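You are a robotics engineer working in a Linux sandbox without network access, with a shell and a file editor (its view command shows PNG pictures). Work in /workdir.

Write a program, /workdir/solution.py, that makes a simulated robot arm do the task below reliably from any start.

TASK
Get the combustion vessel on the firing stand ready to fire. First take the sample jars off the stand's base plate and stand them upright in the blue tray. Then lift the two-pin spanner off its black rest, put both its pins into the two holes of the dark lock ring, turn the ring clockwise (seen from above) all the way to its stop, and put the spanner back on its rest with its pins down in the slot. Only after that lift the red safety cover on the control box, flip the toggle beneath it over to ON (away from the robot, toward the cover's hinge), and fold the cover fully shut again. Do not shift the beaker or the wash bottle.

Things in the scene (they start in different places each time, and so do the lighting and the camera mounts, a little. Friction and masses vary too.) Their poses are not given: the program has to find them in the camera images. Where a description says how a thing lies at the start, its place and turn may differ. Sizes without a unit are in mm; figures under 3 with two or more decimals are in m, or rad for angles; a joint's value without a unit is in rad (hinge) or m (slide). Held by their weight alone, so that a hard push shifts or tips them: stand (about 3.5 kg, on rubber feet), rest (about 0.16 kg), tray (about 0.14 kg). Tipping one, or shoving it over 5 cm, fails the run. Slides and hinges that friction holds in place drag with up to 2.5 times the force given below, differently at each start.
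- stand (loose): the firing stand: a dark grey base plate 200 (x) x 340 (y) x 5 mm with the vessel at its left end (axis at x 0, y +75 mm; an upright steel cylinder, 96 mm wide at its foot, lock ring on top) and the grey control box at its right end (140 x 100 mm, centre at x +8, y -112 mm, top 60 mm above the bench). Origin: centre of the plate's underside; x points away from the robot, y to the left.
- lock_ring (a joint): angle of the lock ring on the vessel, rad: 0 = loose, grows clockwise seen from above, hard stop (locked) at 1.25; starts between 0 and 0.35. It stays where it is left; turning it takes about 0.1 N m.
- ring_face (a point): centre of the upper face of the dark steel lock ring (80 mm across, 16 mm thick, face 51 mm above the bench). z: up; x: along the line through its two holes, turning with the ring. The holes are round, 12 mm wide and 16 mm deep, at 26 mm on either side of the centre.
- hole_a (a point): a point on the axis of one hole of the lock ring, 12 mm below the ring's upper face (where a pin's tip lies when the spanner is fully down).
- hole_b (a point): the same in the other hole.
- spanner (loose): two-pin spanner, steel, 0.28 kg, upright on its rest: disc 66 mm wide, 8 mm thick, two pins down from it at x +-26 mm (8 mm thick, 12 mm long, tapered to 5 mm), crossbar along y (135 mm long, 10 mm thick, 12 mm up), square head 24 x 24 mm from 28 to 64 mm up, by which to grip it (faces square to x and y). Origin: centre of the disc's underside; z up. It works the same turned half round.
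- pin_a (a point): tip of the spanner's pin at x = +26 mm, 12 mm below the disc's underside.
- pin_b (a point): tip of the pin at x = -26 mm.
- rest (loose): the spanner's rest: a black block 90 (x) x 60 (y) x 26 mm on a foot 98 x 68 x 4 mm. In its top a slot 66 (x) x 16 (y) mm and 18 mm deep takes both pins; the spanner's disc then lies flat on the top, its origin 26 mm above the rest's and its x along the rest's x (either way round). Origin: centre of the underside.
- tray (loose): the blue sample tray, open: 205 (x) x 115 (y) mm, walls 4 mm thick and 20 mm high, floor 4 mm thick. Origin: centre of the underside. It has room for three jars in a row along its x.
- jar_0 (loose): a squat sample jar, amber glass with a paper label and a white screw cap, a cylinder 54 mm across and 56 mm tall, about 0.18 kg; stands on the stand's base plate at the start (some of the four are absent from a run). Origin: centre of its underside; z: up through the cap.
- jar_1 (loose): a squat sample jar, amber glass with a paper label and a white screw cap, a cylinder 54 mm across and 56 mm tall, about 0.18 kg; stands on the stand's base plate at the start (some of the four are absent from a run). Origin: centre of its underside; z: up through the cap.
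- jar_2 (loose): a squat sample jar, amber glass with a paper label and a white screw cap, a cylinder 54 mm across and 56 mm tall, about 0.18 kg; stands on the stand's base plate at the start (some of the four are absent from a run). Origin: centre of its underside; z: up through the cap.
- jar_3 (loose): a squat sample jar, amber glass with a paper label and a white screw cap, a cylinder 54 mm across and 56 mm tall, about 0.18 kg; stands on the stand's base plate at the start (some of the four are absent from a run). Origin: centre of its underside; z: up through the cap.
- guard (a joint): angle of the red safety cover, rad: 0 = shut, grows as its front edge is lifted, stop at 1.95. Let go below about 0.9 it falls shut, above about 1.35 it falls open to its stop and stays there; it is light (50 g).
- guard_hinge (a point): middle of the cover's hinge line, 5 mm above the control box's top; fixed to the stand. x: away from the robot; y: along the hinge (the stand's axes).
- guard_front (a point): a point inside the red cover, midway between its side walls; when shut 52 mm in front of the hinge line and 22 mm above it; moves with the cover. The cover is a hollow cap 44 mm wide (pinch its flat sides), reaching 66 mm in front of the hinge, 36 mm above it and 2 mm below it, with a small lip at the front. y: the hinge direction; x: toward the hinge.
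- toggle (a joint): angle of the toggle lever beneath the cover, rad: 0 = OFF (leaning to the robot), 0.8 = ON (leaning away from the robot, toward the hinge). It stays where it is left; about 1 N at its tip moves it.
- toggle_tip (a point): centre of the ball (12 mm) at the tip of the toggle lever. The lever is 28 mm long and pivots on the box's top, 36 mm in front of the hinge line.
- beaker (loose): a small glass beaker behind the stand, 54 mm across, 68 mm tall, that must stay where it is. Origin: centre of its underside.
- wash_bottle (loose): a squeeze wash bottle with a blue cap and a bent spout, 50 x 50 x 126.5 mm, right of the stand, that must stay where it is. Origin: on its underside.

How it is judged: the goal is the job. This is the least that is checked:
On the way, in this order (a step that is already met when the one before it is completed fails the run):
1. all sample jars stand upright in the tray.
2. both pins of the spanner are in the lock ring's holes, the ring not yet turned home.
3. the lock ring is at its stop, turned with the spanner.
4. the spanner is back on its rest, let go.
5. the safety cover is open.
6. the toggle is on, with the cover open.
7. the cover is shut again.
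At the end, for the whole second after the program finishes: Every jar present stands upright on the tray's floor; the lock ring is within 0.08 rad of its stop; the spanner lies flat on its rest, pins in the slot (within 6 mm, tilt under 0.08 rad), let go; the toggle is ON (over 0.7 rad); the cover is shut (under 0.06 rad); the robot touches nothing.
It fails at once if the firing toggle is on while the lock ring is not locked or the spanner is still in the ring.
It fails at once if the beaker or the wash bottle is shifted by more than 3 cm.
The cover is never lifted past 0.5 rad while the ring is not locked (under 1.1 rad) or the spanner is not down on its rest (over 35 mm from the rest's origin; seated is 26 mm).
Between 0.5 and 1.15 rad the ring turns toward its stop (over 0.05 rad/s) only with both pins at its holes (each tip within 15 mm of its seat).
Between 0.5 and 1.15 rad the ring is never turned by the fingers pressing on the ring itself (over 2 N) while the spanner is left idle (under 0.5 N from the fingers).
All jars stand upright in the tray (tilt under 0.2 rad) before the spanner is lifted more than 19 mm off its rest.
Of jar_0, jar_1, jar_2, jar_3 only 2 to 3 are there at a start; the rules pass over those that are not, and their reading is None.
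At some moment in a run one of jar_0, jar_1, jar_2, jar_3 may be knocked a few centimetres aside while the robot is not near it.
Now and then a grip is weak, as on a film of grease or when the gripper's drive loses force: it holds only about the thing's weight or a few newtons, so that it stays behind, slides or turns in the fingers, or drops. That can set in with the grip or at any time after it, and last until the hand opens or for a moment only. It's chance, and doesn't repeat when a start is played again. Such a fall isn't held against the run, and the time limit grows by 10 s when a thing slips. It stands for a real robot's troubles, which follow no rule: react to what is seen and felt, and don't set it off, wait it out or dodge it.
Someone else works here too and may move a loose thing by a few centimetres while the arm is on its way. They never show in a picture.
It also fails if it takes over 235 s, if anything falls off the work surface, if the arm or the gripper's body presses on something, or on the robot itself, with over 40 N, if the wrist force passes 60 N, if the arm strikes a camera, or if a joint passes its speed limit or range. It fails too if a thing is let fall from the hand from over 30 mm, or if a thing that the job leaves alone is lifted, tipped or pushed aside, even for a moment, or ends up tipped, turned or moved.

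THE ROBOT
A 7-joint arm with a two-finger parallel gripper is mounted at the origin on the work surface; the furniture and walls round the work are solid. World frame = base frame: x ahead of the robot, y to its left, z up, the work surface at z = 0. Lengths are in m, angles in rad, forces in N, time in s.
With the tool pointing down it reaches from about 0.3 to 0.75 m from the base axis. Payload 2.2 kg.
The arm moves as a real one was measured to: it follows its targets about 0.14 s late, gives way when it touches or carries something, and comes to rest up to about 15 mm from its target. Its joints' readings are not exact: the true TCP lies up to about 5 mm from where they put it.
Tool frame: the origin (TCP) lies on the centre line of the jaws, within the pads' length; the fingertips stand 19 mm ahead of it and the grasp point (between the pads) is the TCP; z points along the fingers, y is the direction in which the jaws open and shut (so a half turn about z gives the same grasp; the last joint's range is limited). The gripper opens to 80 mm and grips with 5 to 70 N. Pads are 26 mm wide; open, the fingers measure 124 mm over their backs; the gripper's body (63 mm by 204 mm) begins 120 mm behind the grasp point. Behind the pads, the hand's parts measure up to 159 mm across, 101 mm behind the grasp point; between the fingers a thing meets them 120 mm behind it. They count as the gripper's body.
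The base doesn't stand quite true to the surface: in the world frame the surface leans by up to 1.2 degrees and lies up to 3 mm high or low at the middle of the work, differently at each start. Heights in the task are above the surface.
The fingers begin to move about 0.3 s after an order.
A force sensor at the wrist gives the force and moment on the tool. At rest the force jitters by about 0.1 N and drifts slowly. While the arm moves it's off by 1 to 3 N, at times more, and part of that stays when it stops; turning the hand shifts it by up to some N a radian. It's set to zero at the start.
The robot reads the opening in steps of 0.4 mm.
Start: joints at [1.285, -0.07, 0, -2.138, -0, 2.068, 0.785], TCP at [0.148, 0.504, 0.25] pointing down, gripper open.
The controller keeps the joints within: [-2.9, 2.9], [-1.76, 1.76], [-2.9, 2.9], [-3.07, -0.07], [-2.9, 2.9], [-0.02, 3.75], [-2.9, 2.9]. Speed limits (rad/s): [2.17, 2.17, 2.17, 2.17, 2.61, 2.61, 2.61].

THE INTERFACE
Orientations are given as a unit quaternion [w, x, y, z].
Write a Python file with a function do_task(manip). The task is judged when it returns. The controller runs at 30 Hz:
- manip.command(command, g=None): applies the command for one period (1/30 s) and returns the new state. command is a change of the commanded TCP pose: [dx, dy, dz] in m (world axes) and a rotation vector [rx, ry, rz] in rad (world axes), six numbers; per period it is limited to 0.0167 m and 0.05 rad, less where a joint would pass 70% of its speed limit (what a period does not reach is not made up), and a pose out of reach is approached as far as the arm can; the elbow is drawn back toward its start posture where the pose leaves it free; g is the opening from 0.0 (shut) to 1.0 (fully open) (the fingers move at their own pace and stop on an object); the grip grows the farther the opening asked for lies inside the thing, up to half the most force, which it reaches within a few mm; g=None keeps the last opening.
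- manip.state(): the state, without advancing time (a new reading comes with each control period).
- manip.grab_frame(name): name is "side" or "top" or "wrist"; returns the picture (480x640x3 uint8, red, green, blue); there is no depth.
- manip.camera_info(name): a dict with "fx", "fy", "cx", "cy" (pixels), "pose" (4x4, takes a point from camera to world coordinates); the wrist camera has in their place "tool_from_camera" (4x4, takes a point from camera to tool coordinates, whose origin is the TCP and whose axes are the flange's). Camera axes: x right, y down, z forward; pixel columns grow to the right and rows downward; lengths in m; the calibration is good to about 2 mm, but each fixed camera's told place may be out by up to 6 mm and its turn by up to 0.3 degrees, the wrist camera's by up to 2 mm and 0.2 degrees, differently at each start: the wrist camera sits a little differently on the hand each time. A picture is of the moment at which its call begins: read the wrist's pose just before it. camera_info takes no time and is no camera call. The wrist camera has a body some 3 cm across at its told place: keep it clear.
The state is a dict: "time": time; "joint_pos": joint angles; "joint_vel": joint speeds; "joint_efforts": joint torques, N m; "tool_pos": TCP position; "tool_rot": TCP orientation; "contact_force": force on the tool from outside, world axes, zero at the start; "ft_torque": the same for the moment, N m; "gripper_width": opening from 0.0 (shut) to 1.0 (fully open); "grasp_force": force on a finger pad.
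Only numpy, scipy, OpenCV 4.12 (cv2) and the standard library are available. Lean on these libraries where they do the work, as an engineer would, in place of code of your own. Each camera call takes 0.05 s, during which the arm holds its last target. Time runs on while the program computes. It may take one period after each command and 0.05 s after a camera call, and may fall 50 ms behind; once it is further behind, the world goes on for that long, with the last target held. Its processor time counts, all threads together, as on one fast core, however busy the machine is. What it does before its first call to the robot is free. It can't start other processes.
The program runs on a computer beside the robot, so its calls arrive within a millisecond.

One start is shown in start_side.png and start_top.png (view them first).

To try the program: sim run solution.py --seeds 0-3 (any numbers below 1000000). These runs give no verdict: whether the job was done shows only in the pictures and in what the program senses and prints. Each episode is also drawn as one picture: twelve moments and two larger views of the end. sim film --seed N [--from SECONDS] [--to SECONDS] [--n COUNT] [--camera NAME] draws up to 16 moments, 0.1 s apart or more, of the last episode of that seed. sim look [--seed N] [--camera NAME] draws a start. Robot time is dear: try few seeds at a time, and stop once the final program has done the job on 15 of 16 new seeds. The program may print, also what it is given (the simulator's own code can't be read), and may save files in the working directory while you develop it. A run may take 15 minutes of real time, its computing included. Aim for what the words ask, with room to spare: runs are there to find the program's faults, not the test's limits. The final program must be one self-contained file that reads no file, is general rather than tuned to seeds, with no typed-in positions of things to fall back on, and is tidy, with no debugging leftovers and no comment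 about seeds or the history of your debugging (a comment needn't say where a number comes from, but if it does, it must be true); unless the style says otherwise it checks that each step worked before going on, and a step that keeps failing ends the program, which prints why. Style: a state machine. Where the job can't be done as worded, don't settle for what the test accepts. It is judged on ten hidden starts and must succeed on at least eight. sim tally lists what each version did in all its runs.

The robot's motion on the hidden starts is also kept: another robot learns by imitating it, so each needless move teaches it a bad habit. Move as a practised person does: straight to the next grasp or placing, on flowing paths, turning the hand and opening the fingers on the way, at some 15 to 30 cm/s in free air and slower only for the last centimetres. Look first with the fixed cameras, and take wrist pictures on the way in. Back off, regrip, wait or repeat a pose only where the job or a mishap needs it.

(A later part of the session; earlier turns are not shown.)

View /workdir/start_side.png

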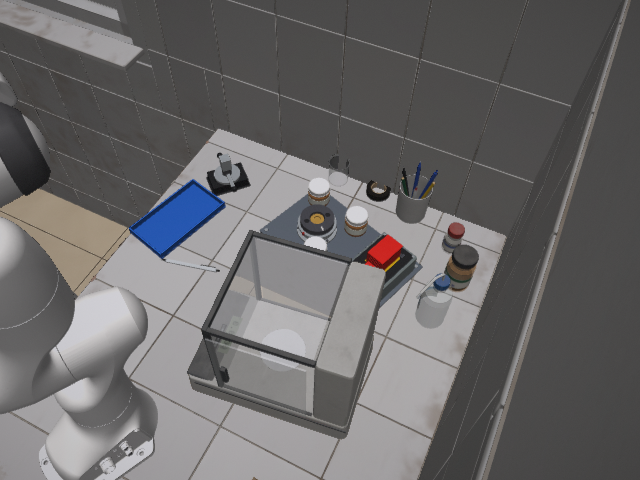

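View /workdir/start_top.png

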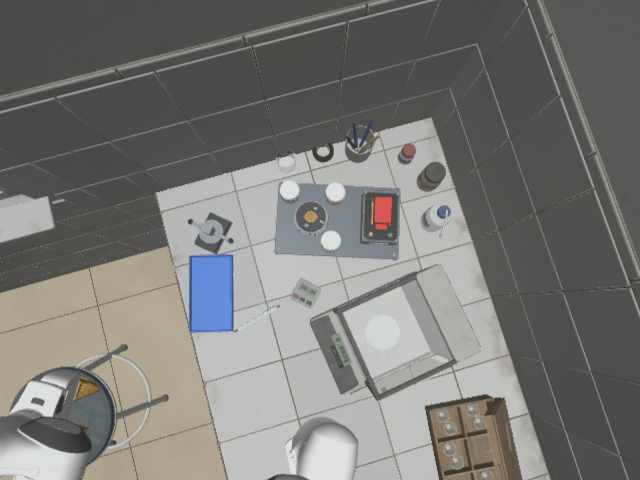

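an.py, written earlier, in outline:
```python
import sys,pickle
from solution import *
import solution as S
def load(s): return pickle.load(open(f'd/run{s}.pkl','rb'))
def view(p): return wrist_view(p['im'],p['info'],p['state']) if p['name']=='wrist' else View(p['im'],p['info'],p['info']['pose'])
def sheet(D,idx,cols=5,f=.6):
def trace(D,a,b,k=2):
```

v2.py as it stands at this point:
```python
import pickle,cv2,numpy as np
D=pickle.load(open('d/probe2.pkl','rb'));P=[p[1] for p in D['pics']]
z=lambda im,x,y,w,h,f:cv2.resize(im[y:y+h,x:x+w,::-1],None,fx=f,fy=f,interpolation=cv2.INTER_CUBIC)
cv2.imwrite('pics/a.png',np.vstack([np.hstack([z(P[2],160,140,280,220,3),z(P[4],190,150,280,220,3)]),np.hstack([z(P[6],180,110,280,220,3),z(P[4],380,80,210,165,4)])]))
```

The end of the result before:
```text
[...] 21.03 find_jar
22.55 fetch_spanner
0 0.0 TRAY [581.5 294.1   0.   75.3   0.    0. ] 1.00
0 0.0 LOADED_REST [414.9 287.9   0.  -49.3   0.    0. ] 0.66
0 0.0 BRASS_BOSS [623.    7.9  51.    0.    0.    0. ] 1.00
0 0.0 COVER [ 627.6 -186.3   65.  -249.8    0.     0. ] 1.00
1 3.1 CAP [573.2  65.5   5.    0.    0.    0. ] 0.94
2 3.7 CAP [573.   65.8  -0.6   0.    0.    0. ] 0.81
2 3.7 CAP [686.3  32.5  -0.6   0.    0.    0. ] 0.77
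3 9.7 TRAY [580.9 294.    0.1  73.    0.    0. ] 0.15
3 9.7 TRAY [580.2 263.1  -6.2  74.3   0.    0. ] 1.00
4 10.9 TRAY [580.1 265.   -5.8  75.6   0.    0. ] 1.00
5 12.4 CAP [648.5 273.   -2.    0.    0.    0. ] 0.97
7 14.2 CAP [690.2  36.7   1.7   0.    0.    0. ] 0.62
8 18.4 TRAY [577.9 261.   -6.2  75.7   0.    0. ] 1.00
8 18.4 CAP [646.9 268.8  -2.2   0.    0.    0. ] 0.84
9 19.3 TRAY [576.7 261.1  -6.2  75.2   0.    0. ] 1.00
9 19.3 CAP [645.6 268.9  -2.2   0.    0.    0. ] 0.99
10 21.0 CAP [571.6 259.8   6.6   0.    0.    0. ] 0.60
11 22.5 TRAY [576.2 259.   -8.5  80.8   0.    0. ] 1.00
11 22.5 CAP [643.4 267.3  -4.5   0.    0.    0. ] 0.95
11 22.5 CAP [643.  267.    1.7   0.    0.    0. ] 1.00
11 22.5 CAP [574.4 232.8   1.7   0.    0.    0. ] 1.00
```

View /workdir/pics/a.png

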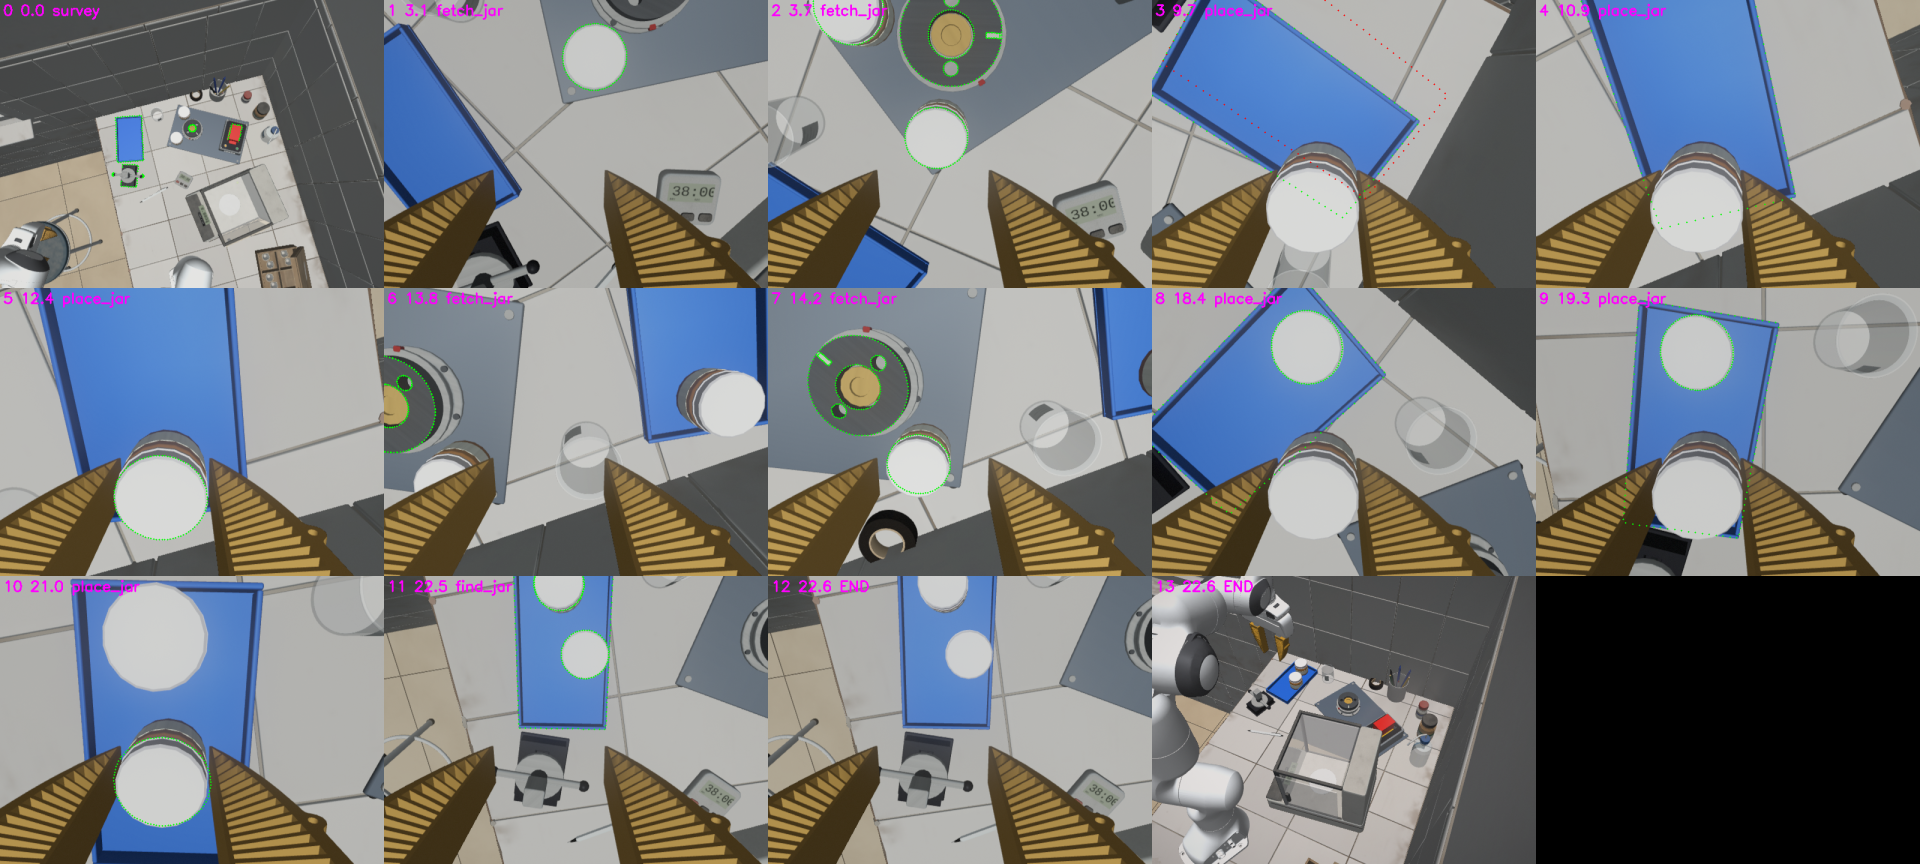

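```bash
cd /workdir && cat > t_top.py <<'EOF'
from an import *
import glob
def tops():
    for f in sorted(glob.glob('d/top*.pkl')):
        im,info=pickle.load(open(f,'rb'));yield int(f[5:-4]),View(im,info,info['pose'])
if __name__=='__main__':
  ims=[]
  for s,v in tops():
    mid=pose(*v.aim_point)
    r=[v.search(m,mid+pose(z=z),.36,t,st,count=2) for m,z,t,st in((TRAY,0,np.arange(-.7,.71,.1),.004),(LOADED_REST,0,np.arange(-.9,.91,.15),.003),(BRASS_BOSS,RING_TOP,[0.],.003),(COVER,HINGE_TOP,np.arange(-.45,.46,.15),.004))]
    ring=r[2][0].pose;caps=v.search(CAP,pose(ring[0],ring[1]-.075,.005),.18,count=4)
    print(s,[(round(a.score,2),round(b.score,2)) for a,b in r],r[1][0].pose[[0,1,3]].round(2),[round(c.score,2) for c in caps])
    rgb,_=v.plan(np.array([.28,-.12]),0.,.002,260);im=np.uint8(rgb).transpose(1,0,2)[::-1,::-1,::-1].copy();cv2.putText(im,str(s),(2,16),0,.6,(0,0,255),2);ims.append(im)
  while len(ims)%7: ims.append(ims[0]*0)
  cv2.imwrite('pics/a.png',np.vstack([np.hstack(ims[i:i+7]) for i in range(0,len(ims),7)]))
EOF
python3 t_top.py
```

View /workdir/pics/a.png

```text
100 [(0.76, 0.43), (0.36, 0.3), (0.94, 0.37), (0.82, 0.26)] [0.37 0.3  0.15] [0.96, 0.94, 0.63, 0.57]
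200 [(0.87, 0.5), (0.57, 0.33), (0.95, 0.38), (0.71, 0.31)] [ 0.38  0.26 -0.45] [0.96, 0.93, 0.57, 0.51]
201 [(0.78, 0.43), (0.54, 0.31), (0.95, 0.39), (0.8, 0.28)] [ 0.37  0.29 -0.3 ] [0.96, 0.96, 0.92, 0.63]
202 [(0.88, 0.5), (0.55, 0.37), (0.95, 0.41), (0.71, 0.32)] [0.38 0.29 0.  ] [0.96, 0.96, 0.91, 0.65]
203 [(0.81, 0.44), (0.49, 0.36), (0.94, 0.44), (0.72, 0.33)] [0.37 0.31 0.3 ] [0.97, 0.93, 0.55, 0.54]
204 [(0.89, 0.5), (0.62, 0.34), (0.95, 0.35), (0.72, 0.29)] [0.57 0.27 0.45] [0.96, 0.94, 0.59, 0.56]
205 [(0.82, 0.49), (0.61, 0.37), (0.94, 0.4), (0.81, 0.28)] [0.4  0.25 0.  ] [0.96, 0.96, 0.79, 0.56]
206 [(0.76, 0.48), (0.5, 0.32), (0.92, 0.33), (0.81, 0.28)] [0.37 0.28 0.45] [0.96, 0.95, 0.93, 0.61]
207 [(0.76, 0.44), (0.57, 0.34), (0.95, 0.4), (0.7, 0.34)] [0.33 0.3  0.15] [0.97, 0.96, 0.6, 0.58]
208 [(0.81, 0.5), (0.6, 0.36), (0.94, 0.43), (0.76, 0.3)] [ 0.42  0.3  -0.45] [0.96, 0.93, 0.65, 0.64]
209 [(0.79, 0.49), (0.6, 0.33), (0.93, 0.29), (0.76, 0.3)] [ 0.41  0.25 -0.45] [0.96, 0.87, 0.83, 0.6]
210 [(0.8, 0.43), (0.51, 0.31), (0.95, 0.37), (0.76, 0.28)] [0.4  0.28 0.45] [0.96, 0.96, 0.92, 0.56]
211 [(0.8, 0.49), (0.6, 0.33), (0.94, 0.38), (0.78, 0.31)] [0.6  0.27 0.  ] [0.97, 0.96, 0.91, 0.64]
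212 [(0.8, 0.49), (0.52, 0.34), (0.95, 0.36), (0.88, 0.28)] [0.54 0.18 0.15] [0.96, 0.89, 0.59, 0.55]
213 [(0.89, 0.5), (0.48, 0.27), (0.94, 0.32), (0.8, 0.31)] [ 0.4   0.25 -0.15] [0.96, 0.95, 0.94, 0.57]
214 [(0.82, 0.48), (0.6, 0.31), (0.94, 0.34), (0.82, 0.29)] [0.62 0.23 0.45] [0.96, 0.94, 0.55, 0.48]
215 [(0.78, 0.49), (0.59, 0.33), (0.93, 0.36), (0.73, 0.31)] [ 0.57  0.28 -0.45] [0.96, 0.85, 0.7, 0.6]
216 [(0.81, 0.49), (0.57, 0.35), (0.95, 0.32), (0.77, 0.31)] [0.56 0.29 0.15] [0.96, 0.96, 0.72, 0.59]
217 [(0.87, 0.5), (0.49, 0.37), (0.94, 0.33), (0.79, 0.25)] [0.39 0.29 0.45] [0.93, 0.91, 0.64, 0.58]
218 [(0.8, 0.45), (0.56, 0.34), (0.96, 0.34), (0.74, 0.3)] [ 0.4   0.3  -0.15] [0.97, 0.96, 0.95, 0.65]
219 [(0.79, 0.43), (0.49, 0.31), (0.91, 0.34), (0.8, 0.32)] [0.42 0.24 0.  ] [0.96, 0.96, 0.93, 0.6]
220 [(0.76, 0.42), (0.43, 0.3), (0.94, 0.37), (0.86, 0.28)] [0.42 0.25 0.3 ] [0.96, 0.96, 0.91, 0.62]
221 [(0.73, 0.47), (0.52, 0.34), (0.93, 0.36), (0.8, 0.27)] [ 0.56  0.28 -0.15] [0.94, 0.94, 0.58, 0.56]
222 [(0.71, 0.45), (0.47, 0.31), (0.93, 0.31), (0.87, 0.28)] [ 0.41  0.27 -0.15] [0.96, 0.93, 0.63, 0.56]
223 [(0.89, 0.5), (0.52, 0.36), (0.95, 0.38), (0.74, 0.31)] [0.38 0.28 0.45] [0.97, 0.97, 0.96, 0.6]
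224 [(0.87, 0.49), (0.5, 0.29), (0.94, 0.38), (0.88, 0.3)] [ 0.41  0.28 -0.15] [0.97, 0.96, 0.93, 0.6]
225 [(0.8, 0.49), (0.54, 0.34), (0.95, 0.36), (0.79, 0.29)] [ 0.57  0.28 -0.3 ] [0.96, 0.93, 0.93, 0.56]
226 [(0.81, 0.47), (0.57, 0.34), (0.89, 0.36), (0.8, 0.3)] [ 0.42  0.27 -0.3 ] [0.97, 0.95, 0.58, 0.55]
227 [(0.83, 0.49), (0.53, 0.32), (0.91, 0.34), (0.82, 0.3)] [0.38 0.29 0.  ] [0.96, 0.94, 0.57, 0.57]
228 [(0.71, 0.46), (0.53, 0.29), (0.95, 0.37), (0.84, 0.25)] [ 0.57  0.28 -0.15] [0.97, 0.97, 0.96, 0.58]
229 [(0.8, 0.49), (0.57, 0.32), (0.95, 0.44), (0.89, 0.32)] [0.37 0.31 0.15] [0.96, 0.96, 0.91, 0.59]
230 [(0.83, 0.45), (0.49, 0.34), (0.95, 0.4), (0.8, 0.3)] [ 0.35  0.3  -0.15] [0.97, 0.96, 0.95, 0.62]
231 [(0.76, 0.43), (0.51, 0.31), (0.94, 0.32), (0.8, 0.29)] [ 0.39  0.27 -0.3 ] [0.97, 0.96, 0.73, 0.65]
232 [(0.79, 0.48), (0.53, 0.35), (0.95, 0.34), (0.76, 0.3)] [ 0.35  0.29 -0.15] [0.96, 0.92, 0.9, 0.57]
233 [(0.84, 0.5), (0.56, 0.34), (0.94, 0.39), (0.73, 0.28)] [0.38 0.28 0.3 ] [0.97, 0.93, 0.63, 0.58]
234 [(0.86, 0.5), (0.62, 0.35), (0.95, 0.39), (0.79, 0.28)] [ 0.41  0.25 -0.3 ] [0.97, 0.97, 0.92, 0.55]
235 [(0.79, 0.47), (0.61, 0.34), (0.94, 0.38), (0.74, 0.32)] [0.58 0.29 0.45] [0.96, 0.93, 0.6, 0.54]
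236 [(0.83, 0.45), (0.57, 0.35), (0.93, 0.37), (0.8, 0.28)] [ 0.4   0.26 -0.15] [0.96, 0.95, 0.94, 0.66]
237 [(0.88, 0.51), (0.61, 0.31), (0.94, 0.38), (0.77, 0.32)] [ 0.4   0.28 -0.45] [0.96, 0.93, 0.65, 0.59]
238 [(0.84, 0.46), (0.51, 0.36), (0.94, 0.37), (0.72, 0.31)] [0.36 0.3  0.45] [0.97, 0.94, 0.93, 0.58]
239 [(0.77, 0.42), (0.55, 0.32), (0.94, 0.33), (0.73, 0.32)] [ 0.4   0.28 -0.45] [0.96, 0.93, 0.6, 0.57]
```

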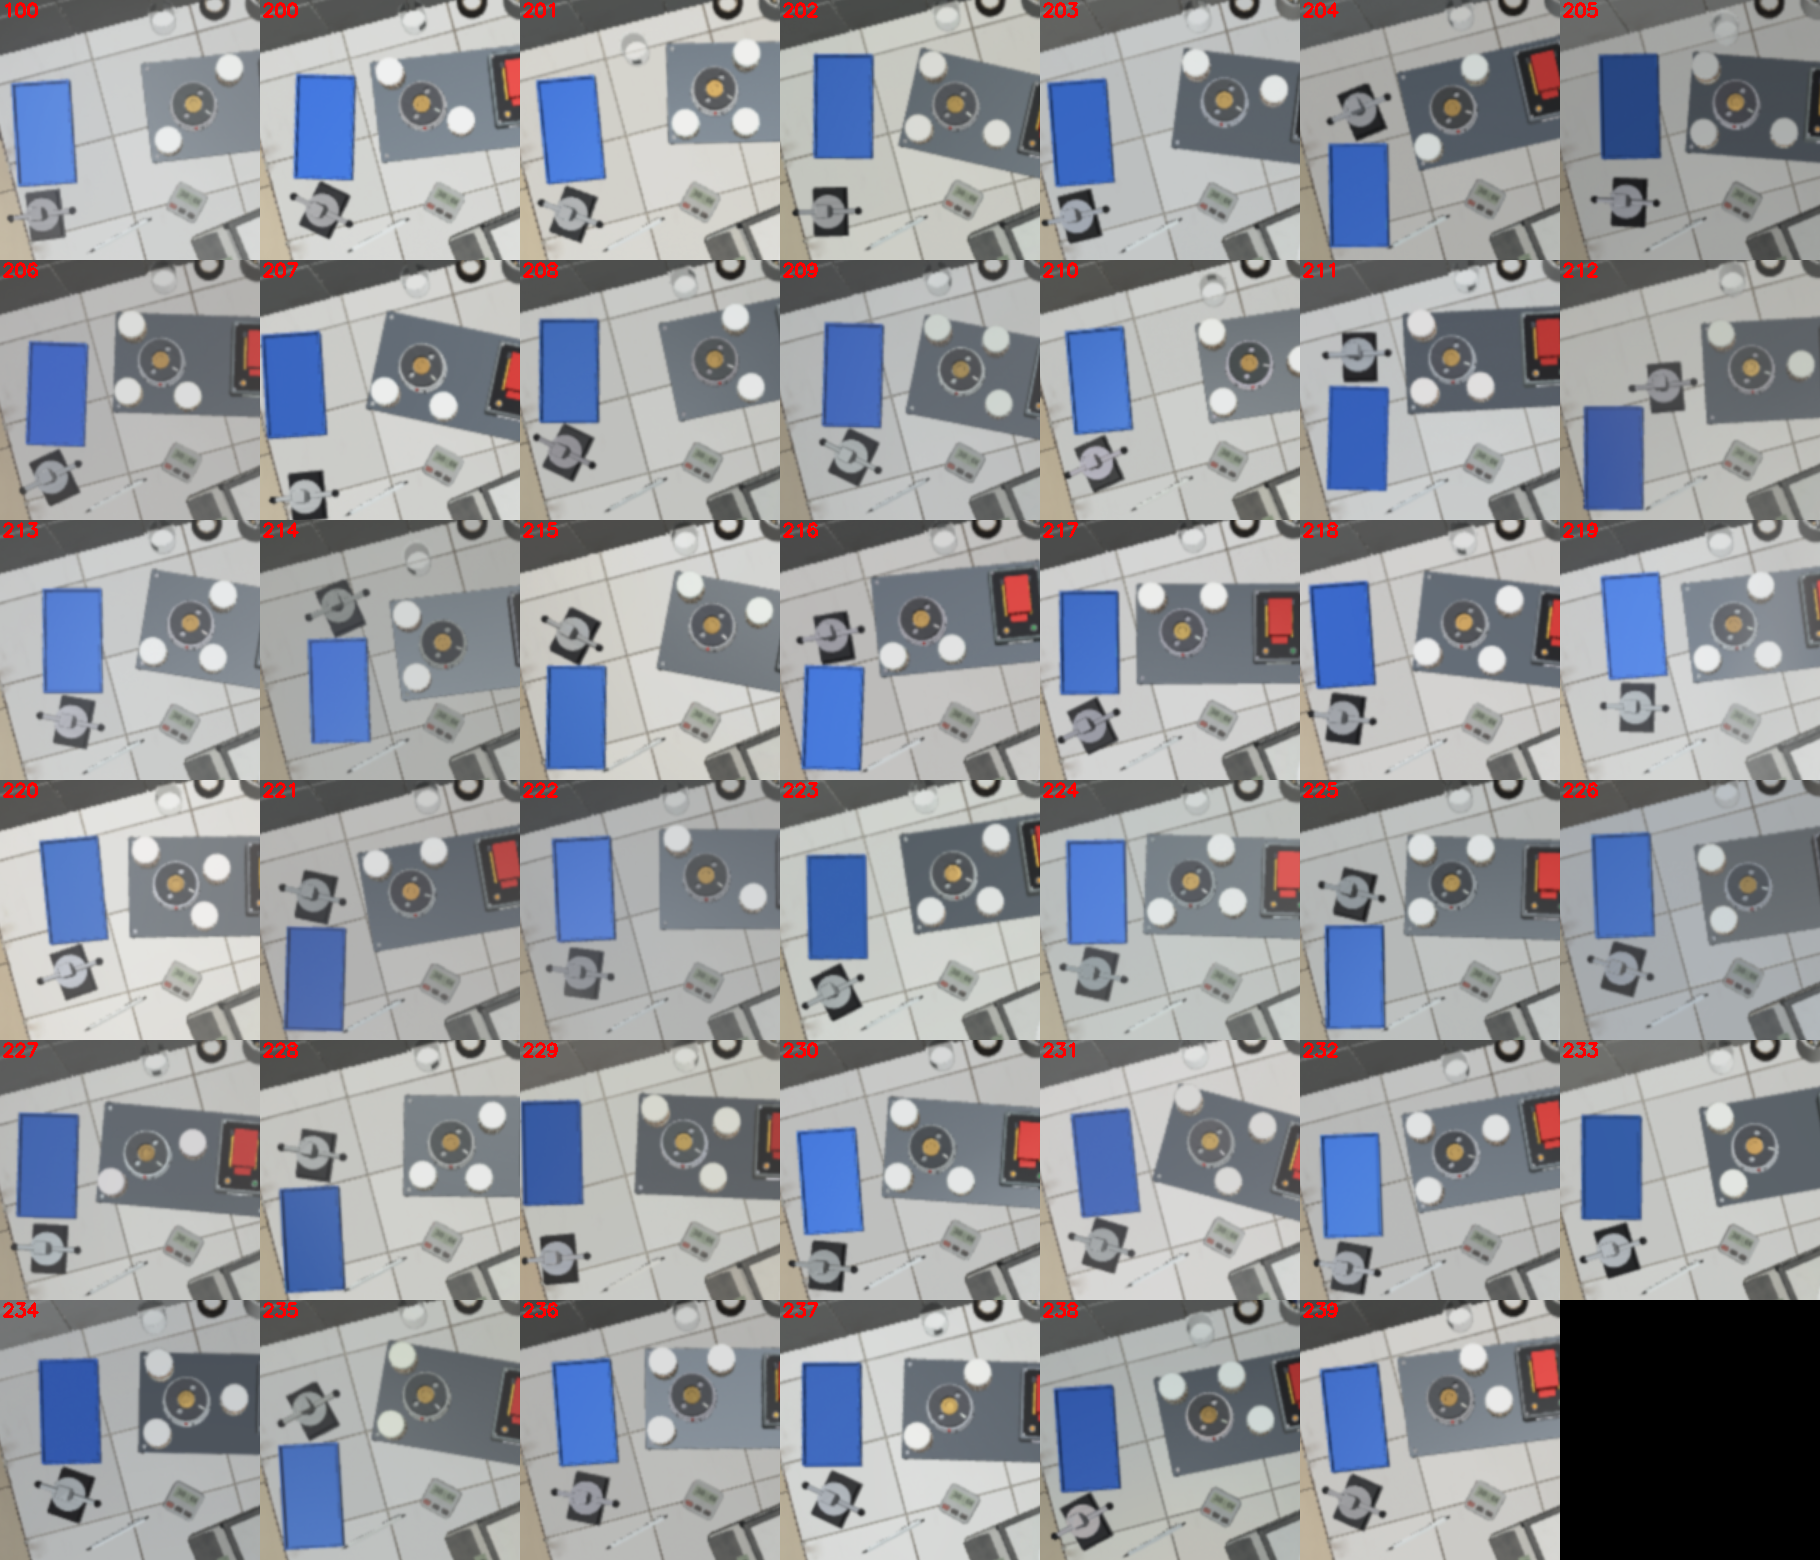

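```bash
cd /workdir && cat > t_top2.py <<'EOF'
from t_top import *
BK=Model(whiteness,[disc(.024,z=.004)])
ims=[];R={c:[] for c in (110,130,150,170)}
for s,v in tops():
    mid=pose(*v.aim_point)
    for c in R:
        tone=lambda rgb:-np.minimum(rgb.max(axis=-1),c)
        a,b=v.search(LOADED_REST._replace(tone=tone),mid,.36,np.arange(-.9,.91,.15),.003,count=2);R[c].append((a.score,b.score,a.score-b.score))
    ring=v.search(BRASS_BOSS,mid+pose(z=RING_TOP),.36,[0.],.003)[0].pose;h=v.search(COVER,mid+pose(z=HINGE_TOP),.36,np.arange(-.45,.46,.15),.004)[0].pose
    d=h-ring;e=HINGE_ON_STAND-VESSEL_ON_STAND;yaw=wrap(np.arctan2(d[1],d[0])-np.arctan2(e[1],e[0]));st=pose(*ring[:2]-turned(VESSEL_ON_STAND,yaw),0,yaw)
    pl=Obstacle(st,PLATE_HALF,0,0)
    caps=[c for c in v.search(CAP,st*pose(1,1)+pose(z=.005),.2,count=8) if pl.gap(c.pose[:2])<=0]
    w=[int(np.percentile(whiteness(v.sample(v.project(disc(.016,z=JAR_HEIGHT),c.pose)[None])[0]),20)) for c in caps]
    bk=[b for b in v.search(BK,compose(st,pose(.1,.1))*pose(1,1),.2,count=8) if pl.gap(b.pose[:2])>.015]
    J=[c.pose for c,x in zip(caps,w) if x>.8*max(w)]
    print(s,[(round(c.score,2),x) for c,x in zip(caps,w)][:5],[(round(b.score,2),(compose(inverse(st),b.pose)[:2]*1e3).astype(int).tolist()) for b in bk[:2]],'%.0f'%(1e3*min(apart(j,bk[0].pose) for j in J)))
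    rgb,_=v.plan(np.array([.55,-.05]),0.,.0011,260);im=np.uint8(rgb).copy()
    for b,col in zip(bk,((255,0,0),(0,0,255))): cv2.circle(im,tuple(((b.pose[:2]-(.55,-.05))/.0011).astype(int).tolist()),26,col,1)
    im=im.transpose(1,0,2)[::-1,::-1,::-1].copy();cv2.putText(im,str(s),(2,16),0,.6,(0,0,255),2);ims.append(im)
for c in R: print(c,np.min(R[c],0),np.max(R[c],0))
while len(ims)%7: ims.append(ims[0]*0)
cv2.imwrite('pics/a.png',np.vstack([np.hstack(ims[i:i+7]) for i in range(0,len(ims),7)]))
EOF
python3 t_top2.py
```

View /workdir/pics/a.png

```text
100 [(0.96, 234), (0.95, 233)] [(0.58, [118, 73]), (0.55, [124, 20])] 97
200 [(0.96, 239), (0.93, 239)] [(0.61, [125, -35]), (0.6, [-16, 191])] 169
201 [(0.96, 237), (0.96, 237), (0.92, 237)] [(0.54, [111, 277]), (0.52, [178, -8])] 232
202 [(0.97, 216), (0.96, 214), (0.91, 212)] [(0.58, [122, 90]), (0.52, [240, 4])] 75
203 [(0.96, 226), (0.92, 226)] [(0.51, [129, 51]), (0.5, [-96, 193])] 108
204 [(0.95, 210), (0.94, 207)] [(0.59, [7, 307]), (0.58, [26, 194])] 187
205 [(0.96, 171), (0.96, 171), (0.8, 169)] [(0.6, [106, 301]), (0.58, [145, 109])] 171
206 [(0.96, 219), (0.95, 219), (0.94, 218)] [(0.56, [62, 194]), (0.55, [125, -11])] 63
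207 [(0.97, 236), (0.96, 236)] [(0.6, [120, 57]), (0.52, [101, 228])] 193
208 [(0.97, 229), (0.93, 227)] [(0.57, [167, 52]), (0.56, [174, -50])] 107
209 [(0.96, 206), (0.87, 205), (0.81, 203)] [(0.54, [-36, 191]), (0.53, [125, 92])] 119
210 [(0.96, 231), (0.95, 231), (0.91, 229)] [(0.56, [183, 77]), (0.53, [-59, 294])] 131
211 [(0.97, 222), (0.96, 222), (0.92, 222)] [(0.53, [191, -104]), (0.53, [-9, 204])] 266
212 [(0.96, 192), (0.89, 189)] [(0.62, [-52, 189]), (0.52, [14, 192])] 129
213 [(0.96, 231), (0.95, 231), (0.94, 231)] [(0.51, [218, 23]), (0.5, [89, 287])] 158
214 [(0.96, 211), (0.95, 211)] [(0.59, [208, 62]), (0.55, [-27, 192])] 166
215 [(0.96, 231), (0.86, 228)] [(0.55, [222, 28]), (0.54, [-124, 244])] 184
216 [(0.96, 226), (0.95, 226)] [(0.69, [-35, 195]), (0.53, [169, 4])] 69
217 [(0.93, 236), (0.91, 235)] [(0.52, [145, 180]), (0.51, [224, -99])] 95
218 [(0.96, 234), (0.96, 234), (0.94, 234)] [(0.6, [218, -48]), (0.57, [91, 274])] 172
219 [(0.96, 233), (0.96, 227), (0.93, 228)] [(0.61, [-13, 194]), (0.57, [152, 218])] 78
220 [(0.96, 235), (0.96, 236), (0.91, 237)] [(0.62, [120, 66]), (0.62, [-22, 195])] 89
221 [(0.94, 219), (0.94, 218)] [(0.59, [123, -58]), (0.55, [-54, 196])] 96
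222 [(0.96, 214), (0.93, 214)] [(0.52, [190, -27]), (0.5, [109, 252])] 202
223 [(0.97, 222), (0.97, 222), (0.96, 223)] [(0.6, [-71, 195]), (0.58, [157, 56])] 68
224 [(0.97, 225), (0.96, 225), (0.94, 224)] [(0.63, [104, 246]), (0.55, [58, 188])] 204
225 [(0.96, 221), (0.93, 221), (0.93, 221)] [(0.54, [179, 13]), (0.51, [-56, 223])] 116
226 [(0.97, 205), (0.94, 205)] [(0.63, [168, 285]), (0.51, [204, -58])] 184
227 [(0.96, 212), (0.93, 211)] [(0.53, [232, -89]), (0.51, [-8, 192])] 223
228 [(0.97, 232), (0.97, 231), (0.96, 232)] [(0.57, [120, 96]), (0.53, [210, -13])] 120
229 [(0.96, 207), (0.96, 205), (0.91, 206)] [(0.57, [116, 50]), (0.51, [103, 272])] 94
230 [(0.96, 228), (0.96, 228), (0.95, 228)] [(0.59, [-36, 197]), (0.52, [240, -68])] 70
231 [(0.96, 214), (0.96, 213), (0.7, 212)] [(0.56, [125, 82]), (0.55, [-61, 194])] 80
232 [(0.97, 224), (0.94, 224), (0.93, 224)] [(0.6, [-5, 207]), (0.59, [120, -51])] 94
233 [(0.97, 225), (0.93, 225)] [(0.6, [122, 88]), (0.55, [127, 34])] 73
234 [(0.97, 203), (0.96, 202), (0.92, 201)] [(0.56, [-84, 195]), (0.52, [127, 30])] 69
235 [(0.96, 207), (0.91, 202)] [(0.53, [224, -23]), (0.5, [93, 238])] 223
236 [(0.96, 220), (0.94, 220), (0.94, 220)] [(0.52, [203, -52]), (0.51, [103, 280])] 154
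237 [(0.96, 234), (0.92, 232)] [(0.59, [113, 282]), (0.57, [119, 60])] 232
238 [(0.96, 206), (0.94, 203), (0.93, 203)] [(0.55, [8, 239]), (0.54, [125, -25])] 121
239 [(0.96, 233), (0.92, 233)] [(0.63, [-29, 188]), (0.57, [-84, 187])] 198
110 [0.3559 0.2695 0.0587] [0.619  0.3747 0.2919]
130 [0.4779 0.3223 0.1402] [0.6841 0.4083 0.323 ]
150 [0.5487 0.337  0.1783] [0.7514 0.4159 0.3701]
170 [0.6082 0.3624 0.2203] [0.8067 0.446  0.4203]
```

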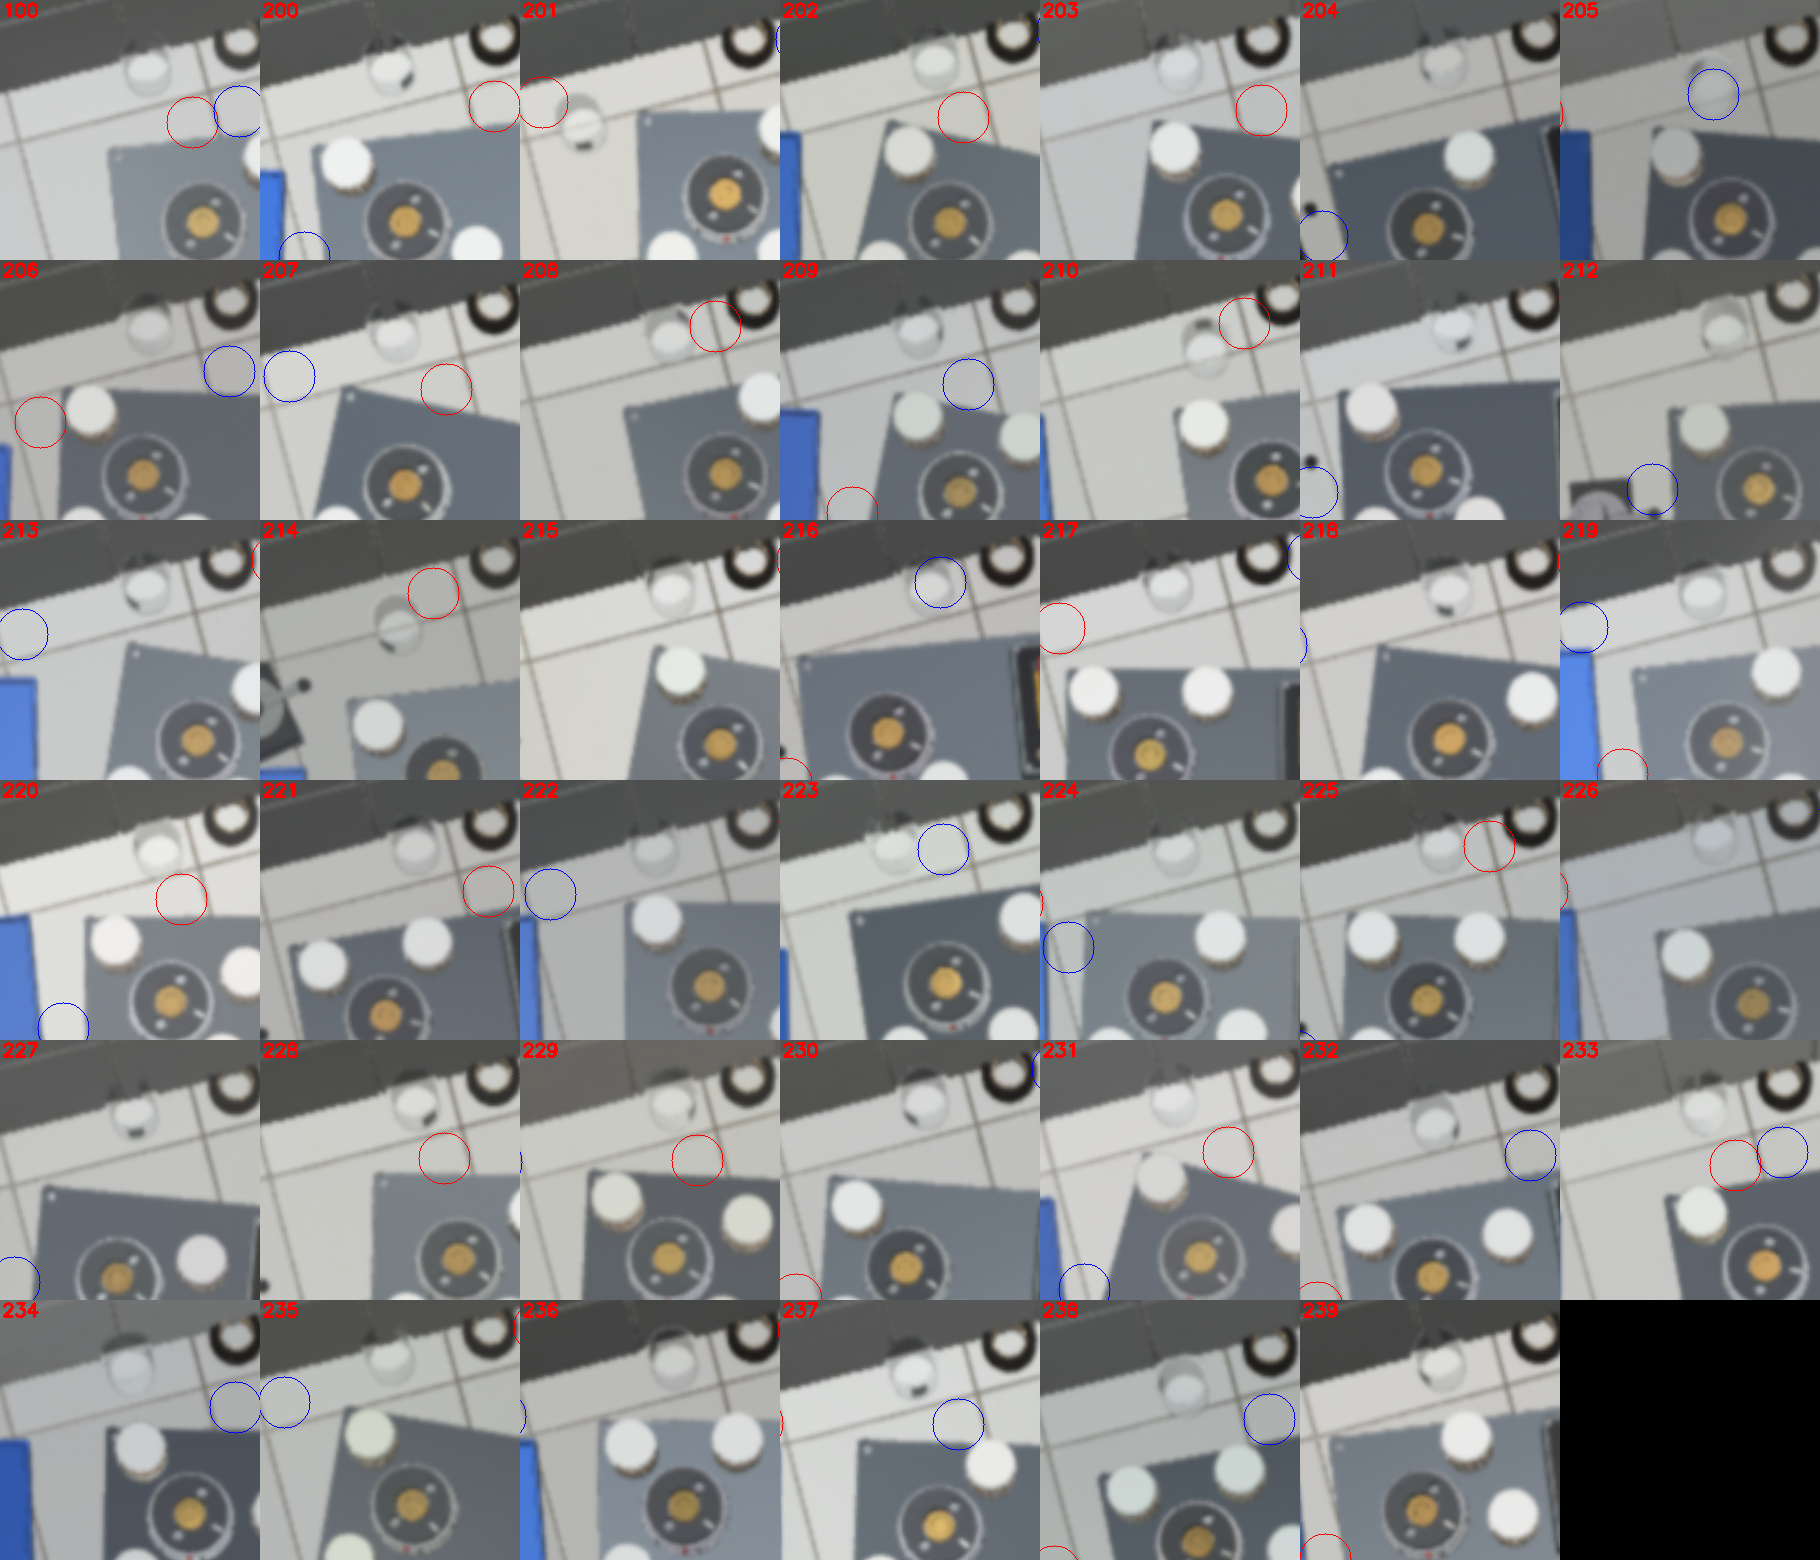

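```bash
cd /workdir && cat > t_top3.py <<'EOF'
from t_top import *
ims=[]
for s,v in tops():
    mid=pose(*v.aim_point)
    ring=v.search(BRASS_BOSS,mid+pose(z=RING_TOP),.36,[0.],.003)[0].pose;h=v.search(COVER,mid+pose(z=HINGE_TOP),.36,np.arange(-.45,.46,.15),.004)[0].pose
    d=h-ring;e=HINGE_ON_STAND-VESSEL_ON_STAND;yaw=wrap(np.arctan2(d[1],d[0])-np.arctan2(e[1],e[0]));st=pose(*ring[:2]-turned(VESSEL_ON_STAND,yaw),0,yaw)
    pl=Obstacle(st,PLATE_HALF,0,0)
    BK=Model(lambda rgb:-3*whiteness(rgb),[np.vstack([disc(.027),disc(.027,z=.068)])])
    g=compose(st,pose(.12,.1))*pose(1,1)
    v.hidden[:]=cv2.dilate(np.uint8(v.soft.max(2)<.6*np.percentile(v.soft.max(2),90)),np.ones((3,3)))
    v.hide([box(both(.1),both(.17),(0,))],st,2)
    bk=[b for b in v.search(BK,g,.17,count=8) if pl.gap(b.pose[:2])>.02]
    print(s,[(round(b.score,2),(compose(inverse(st),b.pose)[:2]*1e3).astype(int).tolist()) for b in bk[:3]])
    rgb,_=v.plan(np.array([.55,-.05]),0.,.0011,260);im=np.uint8(rgb).copy()
    for b,col in zip(bk,((255,0,0),(0,0,255))): cv2.circle(im,tuple(((b.pose[:2]-(.55,-.05))/.0011).astype(int).tolist()),26,col,1)
    im=im.transpose(1,0,2)[::-1,::-1,::-1].copy();cv2.putText(im,str(s),(2,16),0,.6,(0,0,255),2);ims.append(im)
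while len(ims)%7: ims.append(ims[0]*0)
cv2.imwrite('pics/a.png',np.vstack([np.hstack(ims[i:i+7]) for i in range(0,len(ims),7)]))
EOF
python3 t_top3.py
```

View /workdir/pics/a.png

```text
100 [(0.71, [172, 115]), (0.48, [166, 35]), (0.38, [86, 231])]
200 [(0.67, [169, 72]), (0.49, [47, 224]), (0.46, [161, -19])]
201 [(0.74, [77, 226]), (0.56, [95, 270]), (0.44, [37, 256])]
202 [(0.79, [166, 131]), (0.45, [182, 69]), (0.36, [136, 44])]
203 [(0.68, [159, 142]), (0.45, [169, 75]), (0.36, [92, 265])]
204 [(0.64, [174, 24]), (0.44, [154, -55]), (0.35, [153, 192])]
205 [(0.59, [137, 107]), (0.58, [50, 250]), (0.58, [202, -59])]
206 [(0.66, [160, 77]), (0.58, [1, 242]), (0.46, [151, 7])]
207 [(0.72, [158, 119]), (0.47, [177, 35]), (0.45, [41, 198])]
208 [(0.73, [157, 102]), (0.48, [157, 34]), (0.37, [93, 236])]
209 [(0.74, [164, 151]), (0.49, [26, 254]), (0.47, [184, 69])]
210 [(0.79, [149, 122]), (0.42, [172, 58]), (0.36, [93, 255])]
211 [(0.57, [48, 207]), (0.55, [157, 42]), (0.49, [152, -25])]
212 [(0.51, [168, 105]), (0.46, [121, 81]), (0.46, [-7, 249])]
213 [(0.75, [154, 156]), (0.4, [166, 91]), (0.32, [206, -2])]
214 [(0.73, [162, 102]), (0.52, [2, 243]), (0.44, [198, 15])]
215 [(0.71, [157, 158]), (0.44, [171, 98]), (0.36, [241, -47])]
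216 [(0.7, [156, 20]), (0.43, [150, -43]), (0.38, [115, 202])]
217 [(0.77, [184, 60]), (0.48, [49, 223]), (0.43, [126, 4])]
218 [(0.7, [162, 94]), (0.48, [49, 199]), (0.46, [168, 24])]
219 [(0.77, [168, 82]), (0.5, [91, 230]), (0.46, [159, 12])]
220 [(0.73, [162, 90]), (0.49, [61, 243]), (0.43, [174, 32])]
221 [(0.67, [177, 15]), (0.4, [128, -5]), (0.37, [164, -44])]
222 [(0.67, [149, 134]), (0.46, [154, 50]), (0.34, [168, -51])]
223 [(0.59, [40, 264]), (0.58, [157, 108]), (0.45, [150, 10])]
224 [(0.63, [160, 73]), (0.48, [47, 227]), (0.46, [159, -8])]
225 [(0.71, [170, 66]), (0.49, [169, -9]), (0.46, [0, 265])]
226 [(0.7, [187, 89]), (0.51, [106, 270]), (0.47, [178, 25])]
227 [(0.66, [178, 74]), (0.48, [32, 232]), (0.46, [123, 9])]
228 [(0.73, [169, 124]), (0.47, [172, 62]), (0.37, [65, 249])]
229 [(0.69, [168, 82]), (0.47, [57, 199]), (0.43, [171, 20])]
230 [(0.66, [182, 73]), (0.56, [-2, 242]), (0.47, [192, 5])]
231 [(0.66, [157, 150]), (0.44, [185, 66]), (0.41, [-8, 240])]
232 [(0.72, [161, 46]), (0.53, [38, 237]), (0.41, [161, -36])]
233 [(0.64, [180, 110]), (0.44, [167, 45]), (0.4, [166, -57])]
234 [(0.68, [158, 142]), (0.59, [46, 266]), (0.43, [187, -50])]
235 [(0.68, [153, 128]), (0.46, [168, 43]), (0.36, [32, 210])]
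236 [(0.75, [158, 90]), (0.57, [40, 249]), (0.49, [158, 24])]
237 [(0.72, [165, 109]), (0.52, [49, 267]), (0.49, [-44, 221])]
238 [(0.74, [162, 60]), (0.54, [72, 268]), (0.43, [164, -13])]
239 [(0.64, [156, 36]), (0.55, [56, 222]), (0.46, [145, -46])]
```

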